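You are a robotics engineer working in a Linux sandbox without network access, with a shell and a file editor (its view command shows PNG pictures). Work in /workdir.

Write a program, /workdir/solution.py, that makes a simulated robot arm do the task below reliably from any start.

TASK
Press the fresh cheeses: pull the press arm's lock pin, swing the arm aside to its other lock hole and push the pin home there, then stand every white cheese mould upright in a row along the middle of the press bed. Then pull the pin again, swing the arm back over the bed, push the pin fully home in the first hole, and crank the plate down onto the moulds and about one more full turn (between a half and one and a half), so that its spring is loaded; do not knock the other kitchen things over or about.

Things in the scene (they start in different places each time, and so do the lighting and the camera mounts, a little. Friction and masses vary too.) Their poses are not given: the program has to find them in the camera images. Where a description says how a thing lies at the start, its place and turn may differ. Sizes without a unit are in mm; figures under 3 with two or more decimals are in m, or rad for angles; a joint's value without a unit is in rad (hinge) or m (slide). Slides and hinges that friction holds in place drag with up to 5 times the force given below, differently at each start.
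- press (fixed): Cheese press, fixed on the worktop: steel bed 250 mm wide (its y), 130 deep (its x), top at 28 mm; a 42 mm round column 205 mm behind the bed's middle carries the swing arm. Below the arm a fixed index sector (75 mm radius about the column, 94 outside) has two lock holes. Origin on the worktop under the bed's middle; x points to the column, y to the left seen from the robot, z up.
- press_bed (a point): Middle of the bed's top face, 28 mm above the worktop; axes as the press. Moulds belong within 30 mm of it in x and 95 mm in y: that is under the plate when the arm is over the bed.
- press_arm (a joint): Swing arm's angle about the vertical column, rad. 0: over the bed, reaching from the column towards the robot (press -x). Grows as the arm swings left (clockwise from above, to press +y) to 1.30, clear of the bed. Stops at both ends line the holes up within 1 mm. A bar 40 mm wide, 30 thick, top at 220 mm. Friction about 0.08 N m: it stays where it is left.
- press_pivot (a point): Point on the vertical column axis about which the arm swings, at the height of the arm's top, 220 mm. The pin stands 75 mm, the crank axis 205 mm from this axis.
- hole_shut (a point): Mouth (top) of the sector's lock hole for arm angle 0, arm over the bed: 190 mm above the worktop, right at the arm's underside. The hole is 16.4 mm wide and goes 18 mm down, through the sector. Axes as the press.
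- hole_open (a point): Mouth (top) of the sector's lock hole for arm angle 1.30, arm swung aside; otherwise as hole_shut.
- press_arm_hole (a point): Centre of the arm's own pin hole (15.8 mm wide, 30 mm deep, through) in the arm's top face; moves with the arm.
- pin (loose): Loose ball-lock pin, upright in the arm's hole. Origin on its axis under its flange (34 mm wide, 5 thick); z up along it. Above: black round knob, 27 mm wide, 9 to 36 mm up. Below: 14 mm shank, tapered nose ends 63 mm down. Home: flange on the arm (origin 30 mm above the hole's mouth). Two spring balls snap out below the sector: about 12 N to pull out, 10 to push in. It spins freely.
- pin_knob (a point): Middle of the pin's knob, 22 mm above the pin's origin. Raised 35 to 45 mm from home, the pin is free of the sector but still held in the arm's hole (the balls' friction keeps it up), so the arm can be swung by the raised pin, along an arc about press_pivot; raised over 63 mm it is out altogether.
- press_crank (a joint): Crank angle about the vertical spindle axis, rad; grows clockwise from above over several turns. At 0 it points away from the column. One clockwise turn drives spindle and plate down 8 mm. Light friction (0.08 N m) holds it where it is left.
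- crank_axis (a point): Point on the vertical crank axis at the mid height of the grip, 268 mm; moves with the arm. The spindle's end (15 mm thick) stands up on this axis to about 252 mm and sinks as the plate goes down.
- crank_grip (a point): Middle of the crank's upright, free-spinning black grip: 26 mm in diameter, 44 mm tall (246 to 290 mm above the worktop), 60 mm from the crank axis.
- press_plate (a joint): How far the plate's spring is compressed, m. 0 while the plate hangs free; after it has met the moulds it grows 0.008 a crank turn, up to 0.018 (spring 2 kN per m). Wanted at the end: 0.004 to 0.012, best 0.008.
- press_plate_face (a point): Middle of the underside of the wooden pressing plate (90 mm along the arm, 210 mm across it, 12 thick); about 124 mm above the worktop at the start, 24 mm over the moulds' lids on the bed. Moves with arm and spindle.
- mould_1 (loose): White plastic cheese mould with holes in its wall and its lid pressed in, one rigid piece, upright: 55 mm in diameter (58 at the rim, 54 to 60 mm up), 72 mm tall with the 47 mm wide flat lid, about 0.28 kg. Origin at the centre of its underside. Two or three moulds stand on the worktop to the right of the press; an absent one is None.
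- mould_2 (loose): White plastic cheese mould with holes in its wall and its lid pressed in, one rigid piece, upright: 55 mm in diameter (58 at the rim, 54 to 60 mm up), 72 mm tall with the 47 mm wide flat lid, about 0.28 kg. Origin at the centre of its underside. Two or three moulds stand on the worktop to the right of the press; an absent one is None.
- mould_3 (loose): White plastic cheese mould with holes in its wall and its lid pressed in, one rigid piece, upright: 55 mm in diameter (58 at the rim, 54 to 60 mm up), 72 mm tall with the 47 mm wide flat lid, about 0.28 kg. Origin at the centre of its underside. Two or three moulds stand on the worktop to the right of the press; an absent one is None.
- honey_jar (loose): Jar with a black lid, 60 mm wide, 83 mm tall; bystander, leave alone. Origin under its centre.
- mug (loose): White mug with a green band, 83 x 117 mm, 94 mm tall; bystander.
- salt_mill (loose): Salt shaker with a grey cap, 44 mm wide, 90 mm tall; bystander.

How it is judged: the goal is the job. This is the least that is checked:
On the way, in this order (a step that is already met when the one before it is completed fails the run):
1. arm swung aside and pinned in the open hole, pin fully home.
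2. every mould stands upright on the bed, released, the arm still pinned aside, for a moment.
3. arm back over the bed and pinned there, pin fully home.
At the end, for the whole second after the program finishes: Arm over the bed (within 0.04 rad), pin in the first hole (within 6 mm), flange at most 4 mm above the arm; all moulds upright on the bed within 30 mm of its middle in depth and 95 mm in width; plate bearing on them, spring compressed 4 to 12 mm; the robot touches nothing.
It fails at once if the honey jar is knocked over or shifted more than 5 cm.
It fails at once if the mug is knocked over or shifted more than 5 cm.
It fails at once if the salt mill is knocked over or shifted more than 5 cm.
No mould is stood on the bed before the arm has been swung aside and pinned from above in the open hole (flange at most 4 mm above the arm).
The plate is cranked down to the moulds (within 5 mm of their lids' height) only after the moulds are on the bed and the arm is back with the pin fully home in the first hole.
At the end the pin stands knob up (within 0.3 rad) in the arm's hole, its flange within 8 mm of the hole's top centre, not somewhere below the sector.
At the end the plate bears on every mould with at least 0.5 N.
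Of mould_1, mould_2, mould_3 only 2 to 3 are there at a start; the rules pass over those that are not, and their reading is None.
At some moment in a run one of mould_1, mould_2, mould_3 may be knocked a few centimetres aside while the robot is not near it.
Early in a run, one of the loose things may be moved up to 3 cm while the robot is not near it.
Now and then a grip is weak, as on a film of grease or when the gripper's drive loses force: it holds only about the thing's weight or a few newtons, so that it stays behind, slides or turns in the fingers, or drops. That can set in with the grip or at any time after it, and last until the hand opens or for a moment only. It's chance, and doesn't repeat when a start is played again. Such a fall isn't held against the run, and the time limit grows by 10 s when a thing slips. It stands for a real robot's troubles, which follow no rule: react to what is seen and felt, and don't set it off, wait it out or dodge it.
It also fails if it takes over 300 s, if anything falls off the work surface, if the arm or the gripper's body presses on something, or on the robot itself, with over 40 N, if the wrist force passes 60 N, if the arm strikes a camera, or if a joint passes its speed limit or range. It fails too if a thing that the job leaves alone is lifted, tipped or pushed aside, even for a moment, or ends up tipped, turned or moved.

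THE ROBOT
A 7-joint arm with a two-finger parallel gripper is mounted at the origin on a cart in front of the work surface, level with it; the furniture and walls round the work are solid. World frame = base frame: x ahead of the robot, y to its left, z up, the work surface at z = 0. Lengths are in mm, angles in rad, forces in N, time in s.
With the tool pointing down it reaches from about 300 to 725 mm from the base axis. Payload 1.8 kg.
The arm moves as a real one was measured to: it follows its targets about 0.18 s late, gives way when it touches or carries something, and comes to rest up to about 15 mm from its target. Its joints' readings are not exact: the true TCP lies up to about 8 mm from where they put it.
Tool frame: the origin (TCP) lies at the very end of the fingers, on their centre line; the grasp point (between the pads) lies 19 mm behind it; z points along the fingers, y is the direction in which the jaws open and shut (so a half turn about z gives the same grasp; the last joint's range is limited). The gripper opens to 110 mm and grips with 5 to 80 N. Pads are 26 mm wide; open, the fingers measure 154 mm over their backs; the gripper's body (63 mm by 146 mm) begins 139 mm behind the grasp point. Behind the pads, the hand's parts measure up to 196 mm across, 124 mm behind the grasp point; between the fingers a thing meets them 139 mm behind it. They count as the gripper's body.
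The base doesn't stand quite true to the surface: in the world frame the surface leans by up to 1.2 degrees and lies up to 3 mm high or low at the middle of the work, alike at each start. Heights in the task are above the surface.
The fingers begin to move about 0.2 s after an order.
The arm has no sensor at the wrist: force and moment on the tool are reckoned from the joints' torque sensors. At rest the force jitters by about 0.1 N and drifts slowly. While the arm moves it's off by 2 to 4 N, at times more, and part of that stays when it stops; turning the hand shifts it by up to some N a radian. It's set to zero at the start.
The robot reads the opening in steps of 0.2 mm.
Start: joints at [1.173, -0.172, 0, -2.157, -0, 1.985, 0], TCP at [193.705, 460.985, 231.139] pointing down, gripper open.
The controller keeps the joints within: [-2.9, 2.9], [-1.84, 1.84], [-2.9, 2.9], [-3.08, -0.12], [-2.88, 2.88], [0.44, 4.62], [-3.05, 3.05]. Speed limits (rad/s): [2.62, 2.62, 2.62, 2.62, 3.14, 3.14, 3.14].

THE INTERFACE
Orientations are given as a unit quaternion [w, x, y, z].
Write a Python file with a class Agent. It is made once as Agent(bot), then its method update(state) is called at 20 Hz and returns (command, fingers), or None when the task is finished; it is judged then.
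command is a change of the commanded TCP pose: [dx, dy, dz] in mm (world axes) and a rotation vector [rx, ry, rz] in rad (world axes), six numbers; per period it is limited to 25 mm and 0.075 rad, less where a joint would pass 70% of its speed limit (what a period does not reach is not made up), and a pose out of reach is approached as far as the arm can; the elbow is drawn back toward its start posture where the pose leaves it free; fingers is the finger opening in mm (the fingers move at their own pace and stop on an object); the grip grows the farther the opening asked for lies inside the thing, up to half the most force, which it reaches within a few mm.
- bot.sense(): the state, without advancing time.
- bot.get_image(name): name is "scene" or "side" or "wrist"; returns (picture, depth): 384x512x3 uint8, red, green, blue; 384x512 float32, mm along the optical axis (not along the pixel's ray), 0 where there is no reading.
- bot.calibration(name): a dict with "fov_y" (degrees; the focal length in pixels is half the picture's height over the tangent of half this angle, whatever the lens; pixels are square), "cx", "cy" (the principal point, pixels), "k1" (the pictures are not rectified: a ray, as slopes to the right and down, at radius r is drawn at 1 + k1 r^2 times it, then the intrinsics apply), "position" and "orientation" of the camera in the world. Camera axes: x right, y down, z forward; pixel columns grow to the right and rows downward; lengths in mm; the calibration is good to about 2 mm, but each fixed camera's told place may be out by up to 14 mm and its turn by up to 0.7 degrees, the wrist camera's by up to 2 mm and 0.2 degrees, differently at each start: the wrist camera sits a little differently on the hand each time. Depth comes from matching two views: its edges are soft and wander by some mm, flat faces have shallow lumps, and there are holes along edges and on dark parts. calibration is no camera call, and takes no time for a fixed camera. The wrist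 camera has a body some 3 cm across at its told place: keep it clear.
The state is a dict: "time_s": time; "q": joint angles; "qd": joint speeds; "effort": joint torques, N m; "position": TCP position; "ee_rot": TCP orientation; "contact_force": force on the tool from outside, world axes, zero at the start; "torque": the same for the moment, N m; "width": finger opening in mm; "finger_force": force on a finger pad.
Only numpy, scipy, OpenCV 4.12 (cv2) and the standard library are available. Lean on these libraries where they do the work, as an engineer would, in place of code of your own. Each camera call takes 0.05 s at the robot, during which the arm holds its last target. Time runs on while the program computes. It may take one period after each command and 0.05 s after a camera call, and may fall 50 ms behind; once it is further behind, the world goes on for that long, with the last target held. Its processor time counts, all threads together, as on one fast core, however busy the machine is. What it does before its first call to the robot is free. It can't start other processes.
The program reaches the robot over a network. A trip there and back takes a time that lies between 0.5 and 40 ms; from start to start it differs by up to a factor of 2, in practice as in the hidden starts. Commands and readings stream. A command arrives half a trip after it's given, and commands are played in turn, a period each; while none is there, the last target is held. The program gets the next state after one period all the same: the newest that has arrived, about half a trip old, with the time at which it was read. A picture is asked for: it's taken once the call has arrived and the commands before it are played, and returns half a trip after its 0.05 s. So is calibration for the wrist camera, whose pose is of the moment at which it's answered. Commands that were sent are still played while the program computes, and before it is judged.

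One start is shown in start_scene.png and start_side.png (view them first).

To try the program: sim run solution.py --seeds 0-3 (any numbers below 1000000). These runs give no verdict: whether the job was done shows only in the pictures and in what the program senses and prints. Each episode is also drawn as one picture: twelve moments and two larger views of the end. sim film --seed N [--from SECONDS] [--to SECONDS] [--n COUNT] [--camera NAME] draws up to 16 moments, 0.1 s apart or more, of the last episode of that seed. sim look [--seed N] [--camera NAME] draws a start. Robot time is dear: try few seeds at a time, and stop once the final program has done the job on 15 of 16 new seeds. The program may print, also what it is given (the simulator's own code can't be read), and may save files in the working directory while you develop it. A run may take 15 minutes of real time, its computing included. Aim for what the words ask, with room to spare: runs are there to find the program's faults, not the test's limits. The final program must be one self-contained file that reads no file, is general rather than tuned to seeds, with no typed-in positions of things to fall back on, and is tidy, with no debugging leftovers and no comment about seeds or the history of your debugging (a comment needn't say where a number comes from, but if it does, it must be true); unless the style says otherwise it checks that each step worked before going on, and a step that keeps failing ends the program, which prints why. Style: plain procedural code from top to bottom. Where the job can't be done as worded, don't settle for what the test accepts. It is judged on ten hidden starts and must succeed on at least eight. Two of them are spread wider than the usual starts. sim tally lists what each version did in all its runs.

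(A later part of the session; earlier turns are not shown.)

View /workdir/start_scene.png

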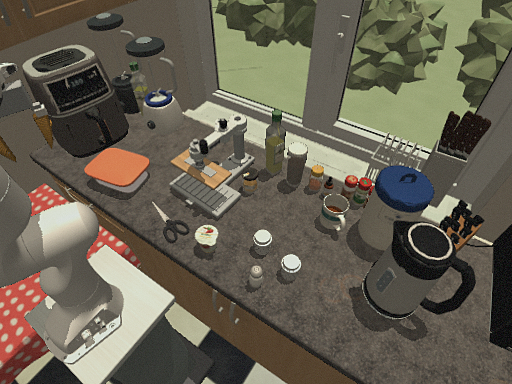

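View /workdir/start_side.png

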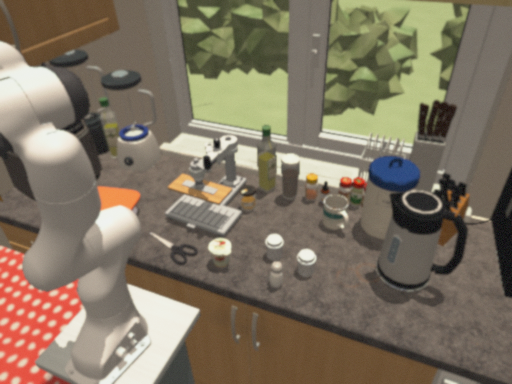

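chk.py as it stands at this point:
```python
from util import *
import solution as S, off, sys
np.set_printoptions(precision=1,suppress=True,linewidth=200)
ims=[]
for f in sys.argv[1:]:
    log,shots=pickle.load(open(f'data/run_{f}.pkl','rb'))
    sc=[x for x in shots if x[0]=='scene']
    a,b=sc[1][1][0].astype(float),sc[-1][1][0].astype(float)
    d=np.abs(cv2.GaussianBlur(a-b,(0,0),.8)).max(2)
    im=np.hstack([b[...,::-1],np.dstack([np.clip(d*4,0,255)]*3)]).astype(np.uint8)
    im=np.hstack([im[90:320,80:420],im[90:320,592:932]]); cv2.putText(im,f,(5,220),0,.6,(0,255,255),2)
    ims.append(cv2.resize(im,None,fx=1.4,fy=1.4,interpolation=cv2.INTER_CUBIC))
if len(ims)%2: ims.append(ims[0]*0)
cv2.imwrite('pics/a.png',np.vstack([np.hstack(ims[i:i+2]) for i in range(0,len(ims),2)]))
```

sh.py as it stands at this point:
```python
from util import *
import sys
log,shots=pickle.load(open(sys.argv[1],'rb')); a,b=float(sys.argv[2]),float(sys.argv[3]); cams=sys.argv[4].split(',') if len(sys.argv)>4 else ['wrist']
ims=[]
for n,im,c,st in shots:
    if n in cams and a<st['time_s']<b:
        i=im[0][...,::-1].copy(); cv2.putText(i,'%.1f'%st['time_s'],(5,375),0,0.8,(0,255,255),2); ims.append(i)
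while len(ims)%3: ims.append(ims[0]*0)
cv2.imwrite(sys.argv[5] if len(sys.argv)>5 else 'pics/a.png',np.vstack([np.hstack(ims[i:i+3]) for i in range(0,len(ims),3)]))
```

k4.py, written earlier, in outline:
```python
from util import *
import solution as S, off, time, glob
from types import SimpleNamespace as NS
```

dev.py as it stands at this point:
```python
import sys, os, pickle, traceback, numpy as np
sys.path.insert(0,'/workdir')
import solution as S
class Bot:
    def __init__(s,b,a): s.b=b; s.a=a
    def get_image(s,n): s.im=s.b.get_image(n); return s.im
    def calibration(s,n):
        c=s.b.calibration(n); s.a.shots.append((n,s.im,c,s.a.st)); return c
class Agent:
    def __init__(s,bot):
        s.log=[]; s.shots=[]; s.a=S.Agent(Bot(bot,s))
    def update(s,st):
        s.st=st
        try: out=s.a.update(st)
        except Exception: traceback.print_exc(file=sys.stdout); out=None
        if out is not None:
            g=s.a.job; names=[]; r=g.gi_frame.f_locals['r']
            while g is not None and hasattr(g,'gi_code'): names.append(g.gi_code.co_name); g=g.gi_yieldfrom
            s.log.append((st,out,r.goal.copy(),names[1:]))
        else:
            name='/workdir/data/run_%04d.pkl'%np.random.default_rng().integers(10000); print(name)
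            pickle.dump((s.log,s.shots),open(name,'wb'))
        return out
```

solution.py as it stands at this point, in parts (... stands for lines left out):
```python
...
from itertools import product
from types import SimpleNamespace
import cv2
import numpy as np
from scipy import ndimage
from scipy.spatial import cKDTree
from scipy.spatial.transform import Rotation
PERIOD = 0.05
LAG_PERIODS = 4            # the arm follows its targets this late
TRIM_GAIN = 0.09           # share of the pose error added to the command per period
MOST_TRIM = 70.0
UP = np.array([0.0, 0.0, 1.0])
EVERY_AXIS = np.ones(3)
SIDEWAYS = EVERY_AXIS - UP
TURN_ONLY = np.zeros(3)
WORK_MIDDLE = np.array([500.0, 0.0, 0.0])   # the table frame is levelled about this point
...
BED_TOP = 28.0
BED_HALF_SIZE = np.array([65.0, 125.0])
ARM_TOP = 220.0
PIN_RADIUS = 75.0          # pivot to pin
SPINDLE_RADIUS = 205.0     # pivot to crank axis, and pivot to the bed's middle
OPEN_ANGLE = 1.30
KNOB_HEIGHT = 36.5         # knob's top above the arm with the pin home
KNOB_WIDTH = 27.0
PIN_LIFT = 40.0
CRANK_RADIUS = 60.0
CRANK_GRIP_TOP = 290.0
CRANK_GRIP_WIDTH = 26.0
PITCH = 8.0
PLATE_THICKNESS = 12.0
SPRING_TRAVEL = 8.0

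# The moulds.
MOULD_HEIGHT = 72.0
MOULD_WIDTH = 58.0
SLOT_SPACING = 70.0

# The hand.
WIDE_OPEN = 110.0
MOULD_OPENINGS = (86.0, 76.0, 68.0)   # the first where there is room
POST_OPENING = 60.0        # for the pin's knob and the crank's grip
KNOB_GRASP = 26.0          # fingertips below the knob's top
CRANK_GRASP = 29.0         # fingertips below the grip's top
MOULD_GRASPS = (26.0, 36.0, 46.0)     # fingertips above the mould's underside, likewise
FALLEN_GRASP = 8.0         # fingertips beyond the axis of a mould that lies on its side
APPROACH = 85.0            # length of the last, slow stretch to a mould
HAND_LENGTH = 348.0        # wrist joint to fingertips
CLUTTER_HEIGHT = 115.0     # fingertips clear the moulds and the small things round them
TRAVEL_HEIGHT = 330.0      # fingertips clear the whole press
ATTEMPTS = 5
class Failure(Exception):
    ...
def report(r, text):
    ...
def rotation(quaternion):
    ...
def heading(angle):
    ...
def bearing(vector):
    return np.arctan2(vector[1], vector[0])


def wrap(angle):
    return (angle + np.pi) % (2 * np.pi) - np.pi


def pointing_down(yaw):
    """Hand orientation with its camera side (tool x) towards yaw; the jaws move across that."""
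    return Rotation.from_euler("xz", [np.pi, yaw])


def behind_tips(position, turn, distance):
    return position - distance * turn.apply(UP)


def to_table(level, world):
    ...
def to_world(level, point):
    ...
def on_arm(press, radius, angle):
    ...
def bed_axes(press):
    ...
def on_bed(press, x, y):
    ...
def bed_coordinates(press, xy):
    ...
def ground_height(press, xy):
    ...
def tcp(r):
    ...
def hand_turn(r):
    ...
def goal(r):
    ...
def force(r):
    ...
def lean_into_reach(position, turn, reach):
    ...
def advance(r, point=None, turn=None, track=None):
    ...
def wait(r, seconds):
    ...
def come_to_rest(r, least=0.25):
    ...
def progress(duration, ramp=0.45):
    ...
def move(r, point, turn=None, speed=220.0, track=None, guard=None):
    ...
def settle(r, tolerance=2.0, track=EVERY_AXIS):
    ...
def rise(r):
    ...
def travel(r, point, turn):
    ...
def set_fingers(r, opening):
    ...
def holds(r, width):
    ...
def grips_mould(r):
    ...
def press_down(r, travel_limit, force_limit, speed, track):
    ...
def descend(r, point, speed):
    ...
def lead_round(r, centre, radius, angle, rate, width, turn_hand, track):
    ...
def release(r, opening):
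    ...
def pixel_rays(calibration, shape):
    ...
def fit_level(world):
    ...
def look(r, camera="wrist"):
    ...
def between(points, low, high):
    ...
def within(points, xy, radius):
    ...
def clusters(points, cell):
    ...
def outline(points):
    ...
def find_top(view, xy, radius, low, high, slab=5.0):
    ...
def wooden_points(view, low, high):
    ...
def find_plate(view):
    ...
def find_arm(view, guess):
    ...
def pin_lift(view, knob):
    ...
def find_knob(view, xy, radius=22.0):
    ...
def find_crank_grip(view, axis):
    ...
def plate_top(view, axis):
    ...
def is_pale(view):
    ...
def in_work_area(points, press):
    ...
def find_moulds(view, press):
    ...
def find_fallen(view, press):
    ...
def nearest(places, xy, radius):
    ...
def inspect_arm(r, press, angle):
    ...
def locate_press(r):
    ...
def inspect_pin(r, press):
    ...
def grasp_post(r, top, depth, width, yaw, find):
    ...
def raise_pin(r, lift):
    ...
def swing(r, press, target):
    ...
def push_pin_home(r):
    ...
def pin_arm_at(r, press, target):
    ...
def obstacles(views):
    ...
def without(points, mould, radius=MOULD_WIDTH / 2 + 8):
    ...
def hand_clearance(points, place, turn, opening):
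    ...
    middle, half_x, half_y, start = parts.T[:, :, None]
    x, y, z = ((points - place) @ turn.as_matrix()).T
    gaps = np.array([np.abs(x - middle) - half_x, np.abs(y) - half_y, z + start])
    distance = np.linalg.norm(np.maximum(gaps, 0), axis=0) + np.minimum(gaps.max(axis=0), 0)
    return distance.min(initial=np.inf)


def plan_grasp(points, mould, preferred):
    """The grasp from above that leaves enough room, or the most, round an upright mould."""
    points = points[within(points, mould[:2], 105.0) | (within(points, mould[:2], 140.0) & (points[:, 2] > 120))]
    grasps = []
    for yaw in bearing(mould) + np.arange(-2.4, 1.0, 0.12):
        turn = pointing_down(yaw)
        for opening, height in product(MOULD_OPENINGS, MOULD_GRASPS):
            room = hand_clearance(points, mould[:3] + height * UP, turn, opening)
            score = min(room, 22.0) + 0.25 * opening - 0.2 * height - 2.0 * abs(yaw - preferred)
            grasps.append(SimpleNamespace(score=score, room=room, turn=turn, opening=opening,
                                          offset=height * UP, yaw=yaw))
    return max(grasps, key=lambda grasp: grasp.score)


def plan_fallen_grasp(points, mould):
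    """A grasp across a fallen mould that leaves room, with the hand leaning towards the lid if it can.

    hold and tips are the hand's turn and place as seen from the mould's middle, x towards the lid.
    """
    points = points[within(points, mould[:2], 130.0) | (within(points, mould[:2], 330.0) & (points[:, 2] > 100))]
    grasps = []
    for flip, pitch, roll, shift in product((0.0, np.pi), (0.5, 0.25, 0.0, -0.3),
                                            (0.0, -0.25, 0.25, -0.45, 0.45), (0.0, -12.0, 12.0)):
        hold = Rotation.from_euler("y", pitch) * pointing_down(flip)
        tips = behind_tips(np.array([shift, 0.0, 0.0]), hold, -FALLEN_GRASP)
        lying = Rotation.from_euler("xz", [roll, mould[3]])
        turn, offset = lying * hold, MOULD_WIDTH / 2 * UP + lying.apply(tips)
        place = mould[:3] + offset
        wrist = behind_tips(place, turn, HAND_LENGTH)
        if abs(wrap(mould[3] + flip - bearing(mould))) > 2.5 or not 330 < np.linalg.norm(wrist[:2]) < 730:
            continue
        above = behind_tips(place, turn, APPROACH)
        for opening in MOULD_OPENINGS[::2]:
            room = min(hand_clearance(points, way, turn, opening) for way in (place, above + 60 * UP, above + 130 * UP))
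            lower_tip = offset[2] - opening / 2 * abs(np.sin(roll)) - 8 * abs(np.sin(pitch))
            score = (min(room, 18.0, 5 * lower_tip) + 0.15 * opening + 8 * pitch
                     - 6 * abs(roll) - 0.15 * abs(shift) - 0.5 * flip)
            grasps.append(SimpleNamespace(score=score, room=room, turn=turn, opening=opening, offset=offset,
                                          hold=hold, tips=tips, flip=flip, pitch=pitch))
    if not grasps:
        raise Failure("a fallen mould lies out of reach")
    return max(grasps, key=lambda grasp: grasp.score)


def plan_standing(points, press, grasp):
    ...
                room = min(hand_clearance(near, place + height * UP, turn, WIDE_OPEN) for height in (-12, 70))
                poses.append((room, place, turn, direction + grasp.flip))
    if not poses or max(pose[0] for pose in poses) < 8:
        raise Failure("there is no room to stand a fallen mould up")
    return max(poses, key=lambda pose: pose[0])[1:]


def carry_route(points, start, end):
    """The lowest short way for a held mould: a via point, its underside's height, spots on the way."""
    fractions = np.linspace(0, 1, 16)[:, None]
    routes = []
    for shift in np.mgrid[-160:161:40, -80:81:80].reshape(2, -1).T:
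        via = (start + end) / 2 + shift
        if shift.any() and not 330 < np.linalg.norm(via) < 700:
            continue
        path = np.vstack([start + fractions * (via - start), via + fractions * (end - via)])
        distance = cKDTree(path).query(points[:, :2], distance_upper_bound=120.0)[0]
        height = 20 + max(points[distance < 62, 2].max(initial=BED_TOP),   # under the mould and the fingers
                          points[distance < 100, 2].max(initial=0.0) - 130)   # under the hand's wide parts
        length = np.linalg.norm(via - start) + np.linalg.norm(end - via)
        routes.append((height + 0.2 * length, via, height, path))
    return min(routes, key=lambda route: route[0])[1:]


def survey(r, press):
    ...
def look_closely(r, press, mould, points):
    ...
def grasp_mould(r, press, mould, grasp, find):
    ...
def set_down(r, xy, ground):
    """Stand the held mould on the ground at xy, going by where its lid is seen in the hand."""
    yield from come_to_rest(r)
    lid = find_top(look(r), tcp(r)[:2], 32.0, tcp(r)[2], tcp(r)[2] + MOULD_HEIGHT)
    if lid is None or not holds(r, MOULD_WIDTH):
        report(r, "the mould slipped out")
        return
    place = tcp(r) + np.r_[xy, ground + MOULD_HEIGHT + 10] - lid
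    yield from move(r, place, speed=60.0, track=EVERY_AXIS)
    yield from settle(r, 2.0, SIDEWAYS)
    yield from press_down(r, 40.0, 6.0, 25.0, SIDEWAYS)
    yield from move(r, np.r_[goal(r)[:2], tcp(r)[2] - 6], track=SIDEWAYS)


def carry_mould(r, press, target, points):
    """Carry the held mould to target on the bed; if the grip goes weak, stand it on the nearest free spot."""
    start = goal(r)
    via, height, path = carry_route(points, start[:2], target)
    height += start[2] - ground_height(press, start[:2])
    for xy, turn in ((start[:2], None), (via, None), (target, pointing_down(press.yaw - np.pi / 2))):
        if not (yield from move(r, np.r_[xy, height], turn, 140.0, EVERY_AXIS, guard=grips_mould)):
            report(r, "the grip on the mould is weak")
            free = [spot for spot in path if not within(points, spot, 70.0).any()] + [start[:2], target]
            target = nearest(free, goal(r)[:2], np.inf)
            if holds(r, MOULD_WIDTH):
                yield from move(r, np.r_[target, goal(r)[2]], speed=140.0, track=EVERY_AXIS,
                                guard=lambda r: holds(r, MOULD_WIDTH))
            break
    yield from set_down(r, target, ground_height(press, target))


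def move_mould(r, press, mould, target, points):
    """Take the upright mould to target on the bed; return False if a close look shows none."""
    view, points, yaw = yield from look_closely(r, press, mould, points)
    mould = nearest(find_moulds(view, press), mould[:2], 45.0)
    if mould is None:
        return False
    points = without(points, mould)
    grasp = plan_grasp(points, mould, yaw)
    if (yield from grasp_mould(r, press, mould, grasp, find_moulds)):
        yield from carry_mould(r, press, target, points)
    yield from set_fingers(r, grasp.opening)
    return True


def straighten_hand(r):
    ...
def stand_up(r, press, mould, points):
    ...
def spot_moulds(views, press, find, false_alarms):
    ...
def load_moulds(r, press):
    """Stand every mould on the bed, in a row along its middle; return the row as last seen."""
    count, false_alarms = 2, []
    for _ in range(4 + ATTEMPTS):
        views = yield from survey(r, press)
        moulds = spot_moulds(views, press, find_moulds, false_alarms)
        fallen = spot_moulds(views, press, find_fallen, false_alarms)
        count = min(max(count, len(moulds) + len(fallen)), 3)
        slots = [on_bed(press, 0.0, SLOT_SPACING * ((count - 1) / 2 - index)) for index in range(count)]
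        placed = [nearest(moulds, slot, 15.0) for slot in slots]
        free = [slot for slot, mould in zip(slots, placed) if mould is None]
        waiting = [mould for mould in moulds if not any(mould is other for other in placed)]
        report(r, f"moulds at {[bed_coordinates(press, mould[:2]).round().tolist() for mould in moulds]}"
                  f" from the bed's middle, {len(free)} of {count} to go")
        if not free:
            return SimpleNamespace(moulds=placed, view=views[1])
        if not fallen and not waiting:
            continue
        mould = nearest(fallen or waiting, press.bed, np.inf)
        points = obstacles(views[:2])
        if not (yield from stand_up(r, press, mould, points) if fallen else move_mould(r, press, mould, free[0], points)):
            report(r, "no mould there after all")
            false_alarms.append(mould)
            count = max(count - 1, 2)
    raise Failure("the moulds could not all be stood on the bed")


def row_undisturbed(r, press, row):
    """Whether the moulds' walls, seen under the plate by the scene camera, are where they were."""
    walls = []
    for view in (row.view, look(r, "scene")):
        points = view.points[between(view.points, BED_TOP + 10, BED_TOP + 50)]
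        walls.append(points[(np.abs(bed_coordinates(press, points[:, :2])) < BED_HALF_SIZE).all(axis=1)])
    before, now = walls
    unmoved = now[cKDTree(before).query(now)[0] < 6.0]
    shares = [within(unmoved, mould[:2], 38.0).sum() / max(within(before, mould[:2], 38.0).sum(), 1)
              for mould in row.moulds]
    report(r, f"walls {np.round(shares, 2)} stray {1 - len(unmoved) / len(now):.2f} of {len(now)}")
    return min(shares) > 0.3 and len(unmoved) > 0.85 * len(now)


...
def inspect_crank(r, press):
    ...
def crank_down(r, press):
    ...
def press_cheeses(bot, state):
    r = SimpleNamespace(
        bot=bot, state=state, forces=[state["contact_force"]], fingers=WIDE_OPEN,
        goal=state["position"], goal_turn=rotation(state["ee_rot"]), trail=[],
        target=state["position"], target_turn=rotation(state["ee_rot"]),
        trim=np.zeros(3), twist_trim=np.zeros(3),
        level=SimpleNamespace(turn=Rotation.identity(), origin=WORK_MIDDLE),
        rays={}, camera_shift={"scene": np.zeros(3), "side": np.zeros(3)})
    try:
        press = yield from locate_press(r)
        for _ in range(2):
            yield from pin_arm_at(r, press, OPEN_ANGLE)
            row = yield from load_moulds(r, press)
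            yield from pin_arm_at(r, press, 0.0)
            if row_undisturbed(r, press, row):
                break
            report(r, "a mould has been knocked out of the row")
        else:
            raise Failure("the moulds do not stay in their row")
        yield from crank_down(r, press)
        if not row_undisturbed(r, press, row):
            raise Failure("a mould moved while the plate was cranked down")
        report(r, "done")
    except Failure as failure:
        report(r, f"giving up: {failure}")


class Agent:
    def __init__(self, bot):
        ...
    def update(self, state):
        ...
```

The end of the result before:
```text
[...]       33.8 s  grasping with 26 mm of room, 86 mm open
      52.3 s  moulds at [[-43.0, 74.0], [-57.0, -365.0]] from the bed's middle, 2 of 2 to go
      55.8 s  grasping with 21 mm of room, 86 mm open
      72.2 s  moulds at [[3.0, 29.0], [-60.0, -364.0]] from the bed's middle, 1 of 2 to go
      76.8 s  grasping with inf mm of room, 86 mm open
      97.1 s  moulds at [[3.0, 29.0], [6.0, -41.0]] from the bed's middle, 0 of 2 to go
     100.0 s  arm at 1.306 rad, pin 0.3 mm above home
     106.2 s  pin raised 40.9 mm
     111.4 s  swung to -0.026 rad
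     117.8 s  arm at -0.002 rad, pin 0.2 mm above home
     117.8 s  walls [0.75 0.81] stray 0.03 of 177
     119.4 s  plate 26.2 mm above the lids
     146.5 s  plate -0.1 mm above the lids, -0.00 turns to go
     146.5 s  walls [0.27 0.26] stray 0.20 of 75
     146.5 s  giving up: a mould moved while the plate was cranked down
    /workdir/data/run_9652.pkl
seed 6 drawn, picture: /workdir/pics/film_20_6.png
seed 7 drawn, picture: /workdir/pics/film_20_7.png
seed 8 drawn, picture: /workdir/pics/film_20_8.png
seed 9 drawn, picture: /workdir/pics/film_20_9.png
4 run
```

```bash
cd /workdir; python3 chk.py 6993 7500 9652; python3 sh.py data/run_7584.pkl 29 40 wrist,scene pics/b.png
```

View /workdir/pics/a.png

View /workdir/pics/b.png

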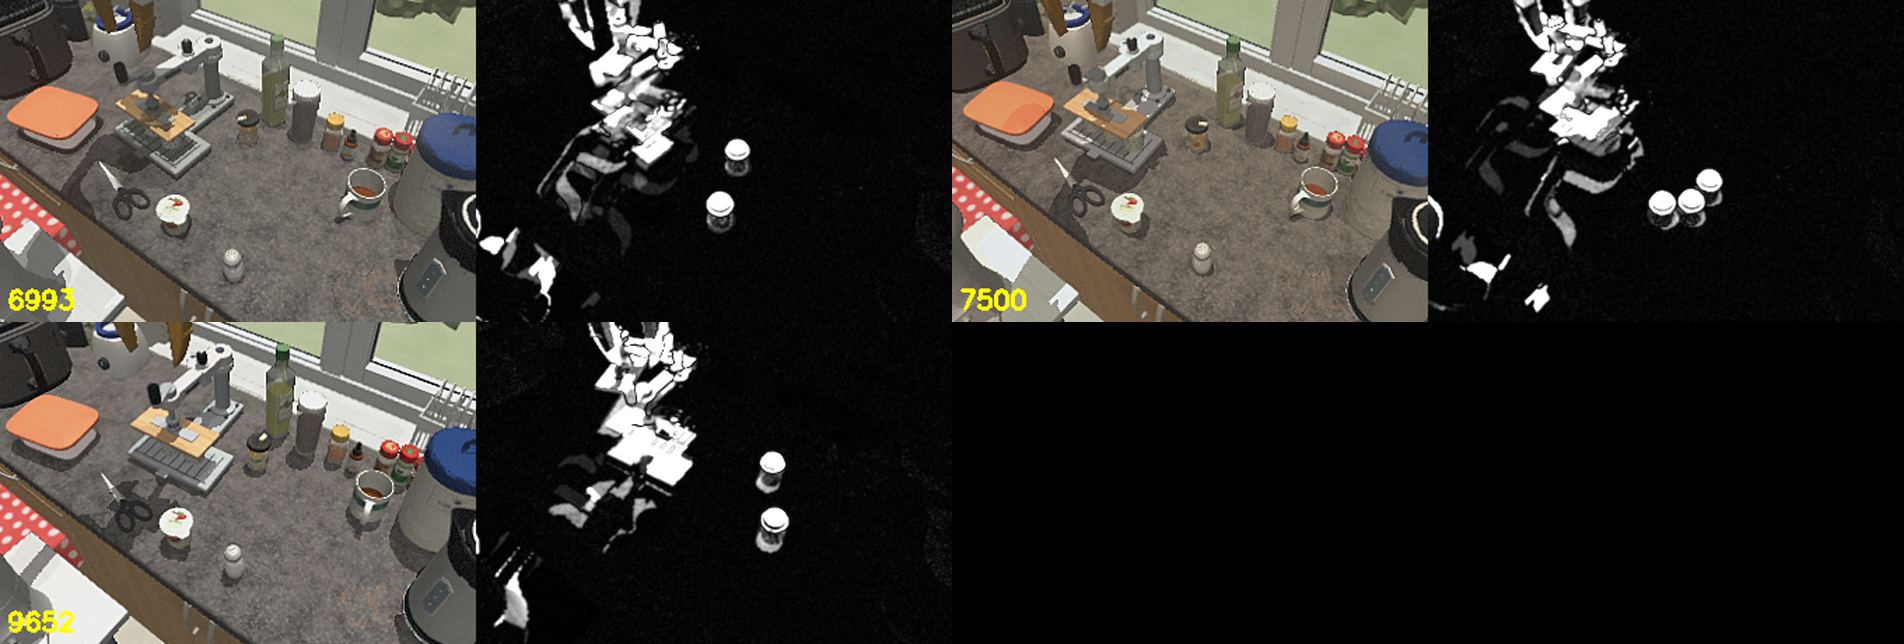

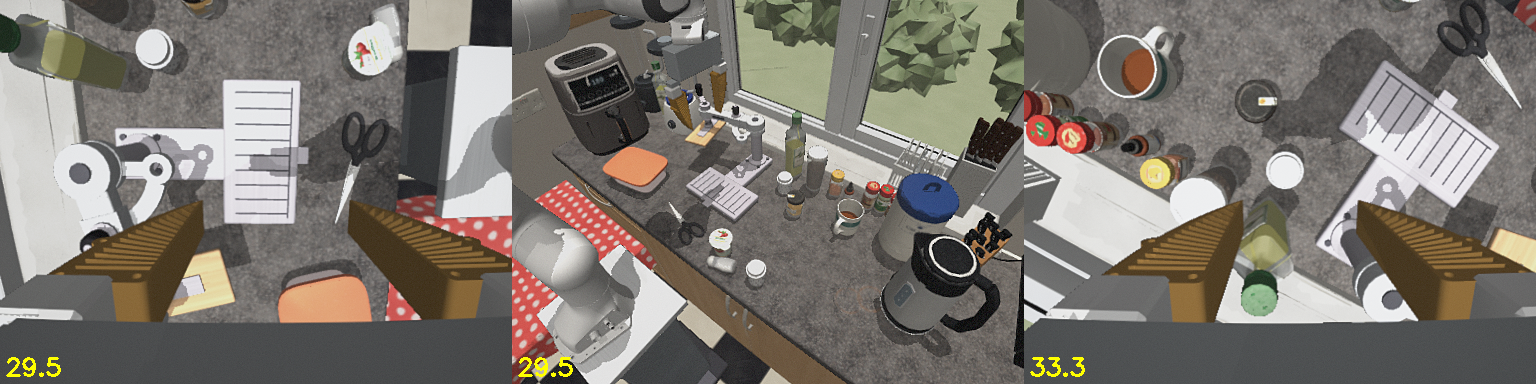

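```bash
cd /workdir; sim film --seed 6 --from 0 --to 30 --n 16 --camera scene
cat > k6.py <<'E'
from k4 import *
from scipy.spatial import cKDTree
for a in (('6993',(720.4,46.9),-.081),('7500',(710.3,87.4),.076),('9652',(730.3,26.1),.08)):
    sv=list(surveys(*a)); t,press,vs=sv[-1]; ms=S.find_moulds(vs[0],press)
    log,shots=pickle.load(open(f'data/run_{a[0]}.pkl','rb'))
    sh=np.r_[press.bed-S.find_plate(off.mk(*shots[0])[1])[0],0]
    nows=[off.mk(*x)[1].points+sh for x in shots if x[0]=='scene'][-3:]
    for lo,hi in ((38,78),(36,62),(34,54)):
      out=[]
      for now in nows[1:]+[sv[-2][2][1].points]:
        w=[]
        for P in (vs[1].points,now):
            p=P[S.between(P,lo,hi)]; w.append(p[(abs(S.bed_coordinates(press,p[:,:2]))<S.BED_HALF_SIZE).all(1)])
        b,n=w; u=n[cKDTree(b).query(n)[0]<6]
        out.append('%s stray %.2f/%d'%([round(float(S.within(u,m[:2],38).sum()/S.within(b,m[:2],38).sum()),2) for m in ms],1-len(u)/len(n),len(n)))
      print(a[0],lo,hi,out)
for t,press,vs in surveys('7584',(717.8,7.3),-.037):
    log,shots=pickle.load(open(f'data/run_7584.pkl','rb')); v=off.mk(*shots[-1])[1]
    m=S.find_moulds(v,press); print(m); m=S.nearest(m,S.on_bed(press,164,-160),30)
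    p=S.without(np.vstack([S.obstacles(vs[:2]),S.obstacles([v])]),m); p=p[S.within(p,m[:2],200)]
    for yaw in np.arange(-2.8,1,.3):
        d=np.array([S.hand_clearance(q[None],m+46*S.UP,S.pointing_down(yaw),68) for q in p[::3]]); print(round(yaw,1),d.min().round(1),p[::3][d.argmin()]-m)
E
python3 k6.py
```

```text
picture: /workdir/pics/part_2_6.png
6993 38 78 ['[0.69, 0.49] stray 0.06/119', '[0.17, 0.09] stray 0.06/34', '[0.05, 1.07] stray 0.26/100']
6993 36 62 ['[0.83, 0.74] stray 0.04/112', '[0.29, 0.17] stray 0.05/43', '[0.03, 1.04] stray 0.33/73']
6993 34 54 ['[0.95, 0.72] stray 0.06/102', '[0.48, 0.21] stray 0.15/59', '[0.05, 1.07] stray 0.41/80']
7500 38 78 ['[0.93, 0.86, 0.95] stray 0.05/266', '[0.36, 0.22, 0.85] stray 0.08/156', '[1.11, 0.98, 0.0] stray 0.10/195']
7500 36 62 ['[1.12, 0.91, 0.99] stray 0.04/201', '[0.51, 0.42, 0.89] stray 0.06/133', '[1.2, 1.0, 0.0] stray 0.13/145']
7500 34 54 ['[1.11, 0.92, 0.91] stray 0.04/163', '[0.66, 0.58, 0.92] stray 0.06/132', '[1.13, 1.04, 0.0] stray 0.16/128']
9652 38 78 ['[0.75, 0.81] stray 0.03/177', '[0.27, 0.26] stray 0.20/75', '[0.92, 0.01] stray 0.06/104']
9652 36 62 ['[0.9, 0.9] stray 0.07/145', '[0.49, 0.43] stray 0.19/85', '[1.0, 0.01] stray 0.07/74']
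9652 34 54 ['[0.95, 0.99] stray 0.12/135', '[0.57, 0.6] stray 0.16/87', '[0.96, 0.03] stray 0.21/70']
[array([ 669.8, -155.6,    0. ])]
-2.8 -1.0 [ 52.7 -61.9 167.5]
-2.5 -1.5 [ 52.7 -51.9 167.5]
-2.2 -1.5 [ 52.7 -51.9 167.5]
-1.9 -13.5 [ 62.7  -1.9 197.5]
-1.6 -19.6 [ 57.7   8.1 197.5]
-1.3 -19.5 [ 57.7   3.1 192.5]
-1.0 -16.1 [ 57.7  18.1 187.5]
-0.7 -6.0 [ 57.7  28.1 187.5]
-0.4 -5.0 [ 82.7   3.1 267.5]
-0.1 -19.0 [ 77.7  13.1 267.5]
0.2 -17.3 [ 77.7   8.1 262.5]
0.5 -18.2 [ 77.7  18.1 262.5]
0.8 -7.3 [ 77.7  33.1 267.5]
```

View /workdir/pics/part_2_6.png

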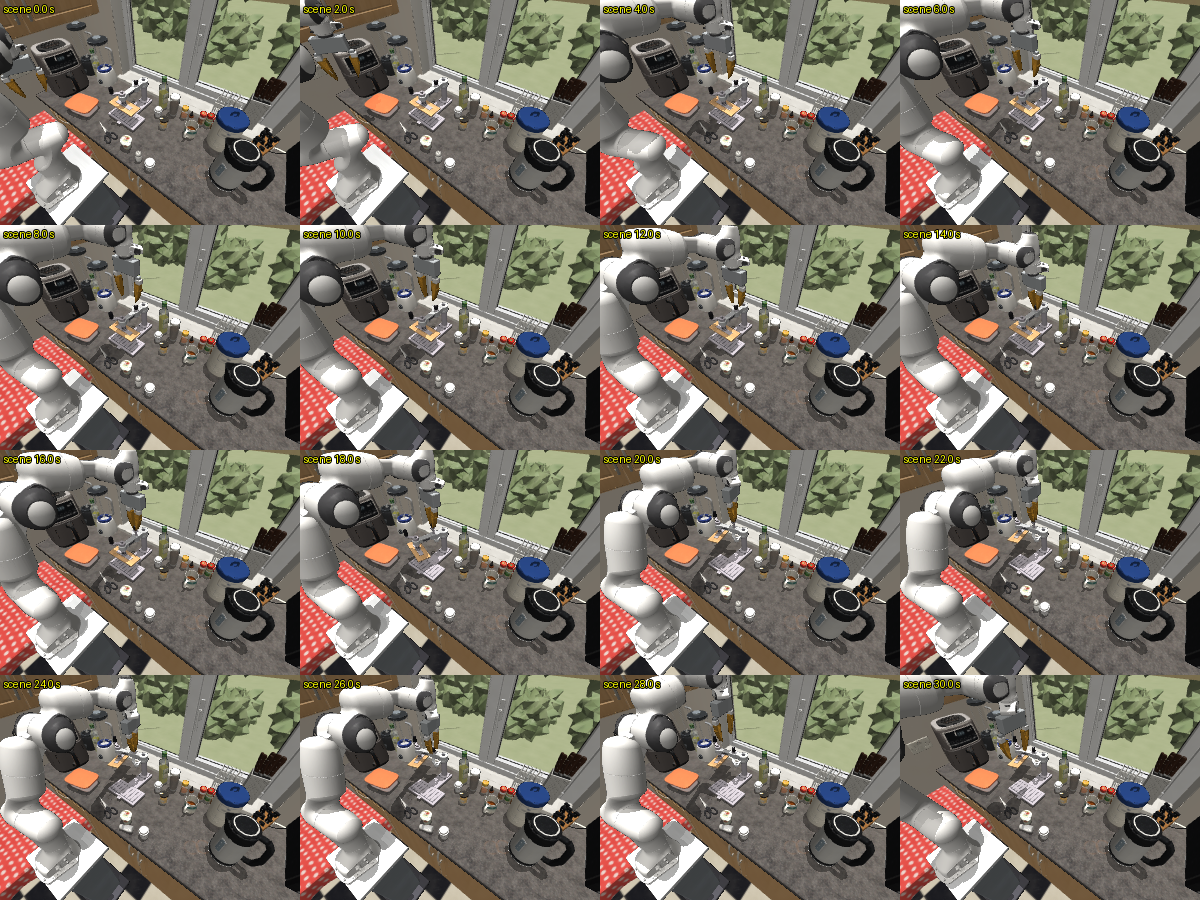

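```bash
cd /workdir; python3 - <<'E'
s=open('solution.py').read()
def rep(a,b):
    global s
    assert s.count(a)==1,(s.count(a),a)
    s=s.replace(a,b)
def block(a,b,new):
    global s
    i=s.index(a); j=s.index(b,i); s=s[:i]+new+s[j:]
rep('''def pointing_down(yaw):
    """Hand orientation with its camera side (tool x) towards yaw; the jaws move across that."""
    return Rotation.from_euler("xz", [np.pi, yaw])
''','''def pointing_down(yaw, lean=0.0):
    """Hand orientation with its camera side (tool x) towards yaw, leaning that way; the jaws move across it."""
    return Rotation.from_euler("xyz", [np.pi, lean, yaw])
''')
rep('''hold = Rotation.from_euler("y", pitch) * pointing_down(flip)''','''hold = Rotation.from_euler("y", pitch) * pointing_down(flip)''')
block('def plan_grasp(','def plan_fallen_grasp(','''def plan_grasp(points, mould, preferred):
    """The grasp from above that leaves enough room, or the most, round an upright mould."""
    points = points[within(points, mould[:2], 105.0) | (within(points, mould[:2], 240.0) & (points[:, 2] > 120))]
    grasps = []
    for lean in (0.0, 0.35):
        for yaw in bearing(mould) + np.linspace(-2.7, 0.35, 26):
            turn = pointing_down(yaw, lean)
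            if np.linalg.norm(behind_tips(mould[:3], turn, HAND_LENGTH)[:2]) < 300 and lean > 0:
                continue
            for opening, height in product(MOULD_OPENINGS, MOULD_GRASPS):
                offset = behind_tips(RIM_HEIGHT * UP, turn, height - RIM_HEIGHT)
                room = hand_clearance(points, mould[:3] + offset, turn, opening)
                score = min(room, 22.0) + 0.25 * opening - 0.2 * height - 12 * lean - 2 * abs(yaw - preferred)
                grasps.append(SimpleNamespace(score=score, room=room, turn=turn, opening=opening,
                                              offset=offset, yaw=yaw, lean=lean))
        best = max(grasps, key=lambda grasp: grasp.score)
        if best.room > 15:
            break
    return best


''')
rep("MOULD_WIDTH = 58.0\n","MOULD_WIDTH = 58.0\nRIM_HEIGHT = 54.0\n")
rep("def carry_route(points, start, end):","def carry_route(points, start, end, lean):")
rep('''        if shift.any() and not 330 < np.linalg.norm(via) < 700:
''','''        over_worktop = via[0] > min(start[0], end[0] - 120)
        if shift.any() and not (over_worktop and np.linalg.norm(via) < 700):
''')
rep("distance_upper_bound=120.0","distance_upper_bound=200.0")
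rep('''        height = 20 + max(points[distance < 62, 2].max(initial=BED_TOP),   # under the mould and the fingers
                          points[distance < 100, 2].max(initial=0.0) - 130)   # under the hand's wide parts
''','''        under_fingers = points[distance < 62, 2].max(initial=BED_TOP)
        under_hand = points[distance < 100 + 200 * lean, 2].max(initial=0.0)
        height = max(under_fingers, under_hand - 130) + 20
''')
rep("def carry_mould(r, press, target, points):","def carry_mould(r, press, target, points, grasp):")
rep('''carry_route(points, start[:2], target)
    height += start[2] - ground_height(press, start[:2])
    for xy, turn in ((start[:2], None), (via, None), (target, pointing_down(press.yaw - np.pi / 2))):''','''carry_route(points, start[:2], target, grasp.lean)
    height += grasp.offset[2]
    for xy, turn in ((start[:2], None), (via, None), (target, pointing_down(press.yaw - np.pi / 2, grasp.lean))):''')
rep("carry_mould(r, press, target, points)\n    yield","carry_mould(r, press, target, points, grasp)\n    yield")
rep("find_top(look(r), tcp(r)[:2], 32.0, tcp(r)[2], ","find_top(look(r), tcp(r)[:2], 42.0, tcp(r)[2], ")
rep("BED_TOP + 10, BED_TOP + 50)","BED_TOP + 6, BED_TOP + 28)")
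rep('''    report(r, f"walls {np.round(shares, 2)} stray {1 - len(unmoved) / len(now):.2f} of {len(now)}")
    return min(shares) > 0.3 and len(unmoved) > 0.85 * len(now)
''','''    report(r, f"the least visible mould shows {min(shares):.0%} of its wall in place")
    return min(shares) > 0.25 and len(unmoved) > 0.7 * len(now)
''')
rep('''        if not row_undisturbed(r, press, row):
            raise Failure("a mould moved while the plate was cranked down")
''','')
rep('''    raise Failure("the moulds could not all be stood on the bed")''','''    raise Failure(f"{len(free)} of the {count} moulds could not be found or stood on the bed")''')
open('solution.py','w').write(s)
E
sim run dev.py --seeds 6 & sim run dev.py --seeds 3 & sim run dev.py --seeds 10-11; wait
```

```text
seed 10: ran (127.94 s, 1.08 s of it while the program computed)
  peaks (forces smoothed over 0.04 s; joint_speed as a share of its limit): {'wrist_N': 29.81, 'joint_speed': 0.45}
  printed:
       7.4 s  press: pivot at [731.3 -17.4], yaw -0.111
       9.2 s  arm at -0.002 rad, pin 0.6 mm above home
      16.2 s  pin raised 41.9 mm
      21.4 s  swung to 1.368 rad
      27.5 s  arm at 1.300 rad, pin 0.4 mm above home
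      29.5 s  moulds at [[17.0, -416.0], [36.0, -320.0]] from the bed's middle, 2 of 2 to go
      34.0 s  grasping with 36 mm of room, 86 mm open
      53.7 s  moulds at [[9.0, 31.0], [14.0, -417.0]] from the bed's middle, 1 of 2 to go
      58.6 s  grasping with 31 mm of room, 86 mm open
      79.0 s  moulds at [[6.0, -39.0], [8.0, 31.0]] from the bed's middle, 0 of 2 to go
      81.9 s  arm at 1.302 rad, pin 0.7 mm above home
      88.3 s  pin raised 43.0 mm
      93.4 s  swung to -0.038 rad
      99.7 s  arm at -0.015 rad, pin 0.8 mm above home
      99.7 s  the least visible mould shows 92% of its wall in place
     101.3 s  plate 25.2 mm above the lids
     126.5 s  plate 0.7 mm above the lids, -0.01 turns to go
     126.5 s  done
    /workdir/data/run_4520.pkl
seed 11: ran (126.92 s, 1.02 s of it while the program computed)
  peaks (forces smoothed over 0.04 s; joint_speed as a share of its limit): {'wrist_N': 29.25, 'joint_speed': 0.41}
  printed:
       7.6 s  press: pivot at [700.5  -1.3], yaw -0.139
       9.4 s  arm at 0.004 rad, pin 0.2 mm above home
      16.7 s  pin raised 41.4 mm
      21.9 s  swung to 1.358 rad
      28.0 s  arm at 1.316 rad, pin 0.2 mm above home
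      30.0 s  moulds at [[-76.0, -373.0], [108.0, -361.0]] from the bed's middle, 2 of 2 to go
      34.7 s  grasping with 46 mm of room, 86 mm open
      54.0 s  moulds at [[10.0, 32.0], [-78.0, -373.0]] from the bed's middle, 1 of 2 to go
      58.7 s  grasping with 23 mm of room, 86 mm open
      80.2 s  moulds at [[7.0, -37.0], [10.0, 32.0]] from the bed's middle, 0 of 2 to go
      83.2 s  arm at 1.313 rad, pin 0.1 mm above home
      89.2 s  pin raised 41.9 mm
      94.4 s  swung to -0.052 rad
     100.6 s  arm at -0.003 rad, pin 0.3 mm above home
     100.6 s  the least visible mould shows 43% of its wall in place
     102.1 s  plate 21.4 mm above the lids
     125.4 s  plate -0.2 mm above the lids, 0.01 turns to go
     125.4 s  done
    /workdir/data/run_1039.pkl
seed 10 drawn, picture: /workdir/pics/film_24_10.png
seed 11 drawn, picture: /workdir/pics/film_24_11.png
2 run
seed 3: ran (140.36 s, 1.44 s of it while the program computed)
  peaks (forces smoothed over 0.04 s; joint_speed as a share of its limit): {'wrist_N': 31.48, 'joint_speed': 0.36}
  printed:
       7.6 s  press: pivot at [702.8  11. ], yaw 0.022
       9.4 s  arm at 0.003 rad, pin 0.8 mm above home
      16.7 s  pin raised 41.2 mm
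      20.6 s  swung to 1.384 rad
      26.7 s  arm at 1.310 rad, pin 0.5 mm above home
      28.7 s  moulds at [[116.0, -172.0], [20.0, -313.0]] from the bed's middle, 2 of 2 to go
      32.6 s  grasping with 23 mm of room, 86 mm open
      49.7 s  moulds at [[-14.0, 98.0], [22.0, -315.0]] from the bed's middle, 2 of 2 to go
      53.0 s  grasping with 21 mm of room, 86 mm open
      69.0 s  moulds at [[10.0, 29.0], [23.0, -315.0]] from the bed's middle, 1 of 2 to go
      73.4 s  grasping with 76 mm of room, 86 mm open
      93.0 s  moulds at [[6.0, -39.0], [9.0, 30.0]] from the bed's middle, 0 of 2 to go
      95.9 s  arm at 1.305 rad, pin 0.4 mm above home
     101.9 s  pin raised 41.9 mm
     107.1 s  swung to -0.034 rad
     113.6 s  arm at -0.014 rad, pin 0.4 mm above home
     113.6 s  the least visible mould shows 82% of its wall in place
     115.1 s  plate 23.2 mm above the lids
     138.9 s  plate 0.4 mm above the lids, -0.00 turns to go
     138.9 s  done
    /workdir/data/run_2279.pkl
seed 6: ran (131.36 s, 1.2 s of it while the program computed)
  peaks (forces smoothed over 0.04 s; joint_speed as a share of its limit): {'wrist_N': 29.09, 'joint_speed': 0.45}
  printed:
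       7.7 s  press: pivot at [718.    6.6], yaw -0.044
       9.5 s  arm at -0.008 rad, pin 0.3 mm above home
      16.3 s  pin raised 41.9 mm
      21.5 s  swung to 1.352 rad
      27.5 s  arm at 1.301 rad, pin 0.1 mm above home
      29.5 s  moulds at [[166.0, -160.0], [-172.0, -318.0]] from the bed's middle, 2 of 2 to go
      33.7 s  grasping with 24 mm of room, 86 mm open
      58.1 s  moulds at [[6.0, 36.0], [-169.0, -319.0]] from the bed's middle, 1 of 2 to go
      62.7 s  grasping with 48 mm of room, 86 mm open
      84.2 s  moulds at [[7.0, -38.0], [6.0, 35.0]] from the bed's middle, 0 of 2 to go
      87.1 s  arm at 1.301 rad, pin 0.2 mm above home
      93.3 s  pin raised 42.2 mm
      98.5 s  swung to -0.026 rad
     104.7 s  arm at -0.014 rad, pin 0.2 mm above home
     104.7 s  the least visible mould shows 71% of its wall in place
     106.3 s  plate 23.1 mm above the lids
     129.9 s  plate 0.0 mm above the lids, -0.00 turns to go
     129.9 s  done
    /workdir/data/run_0704.pkl
seed 3 drawn, picture: /workdir/pics/film_21_3.png
1 run
seed 6 drawn, picture: /workdir/pics/film_22_6.png
1 run
```

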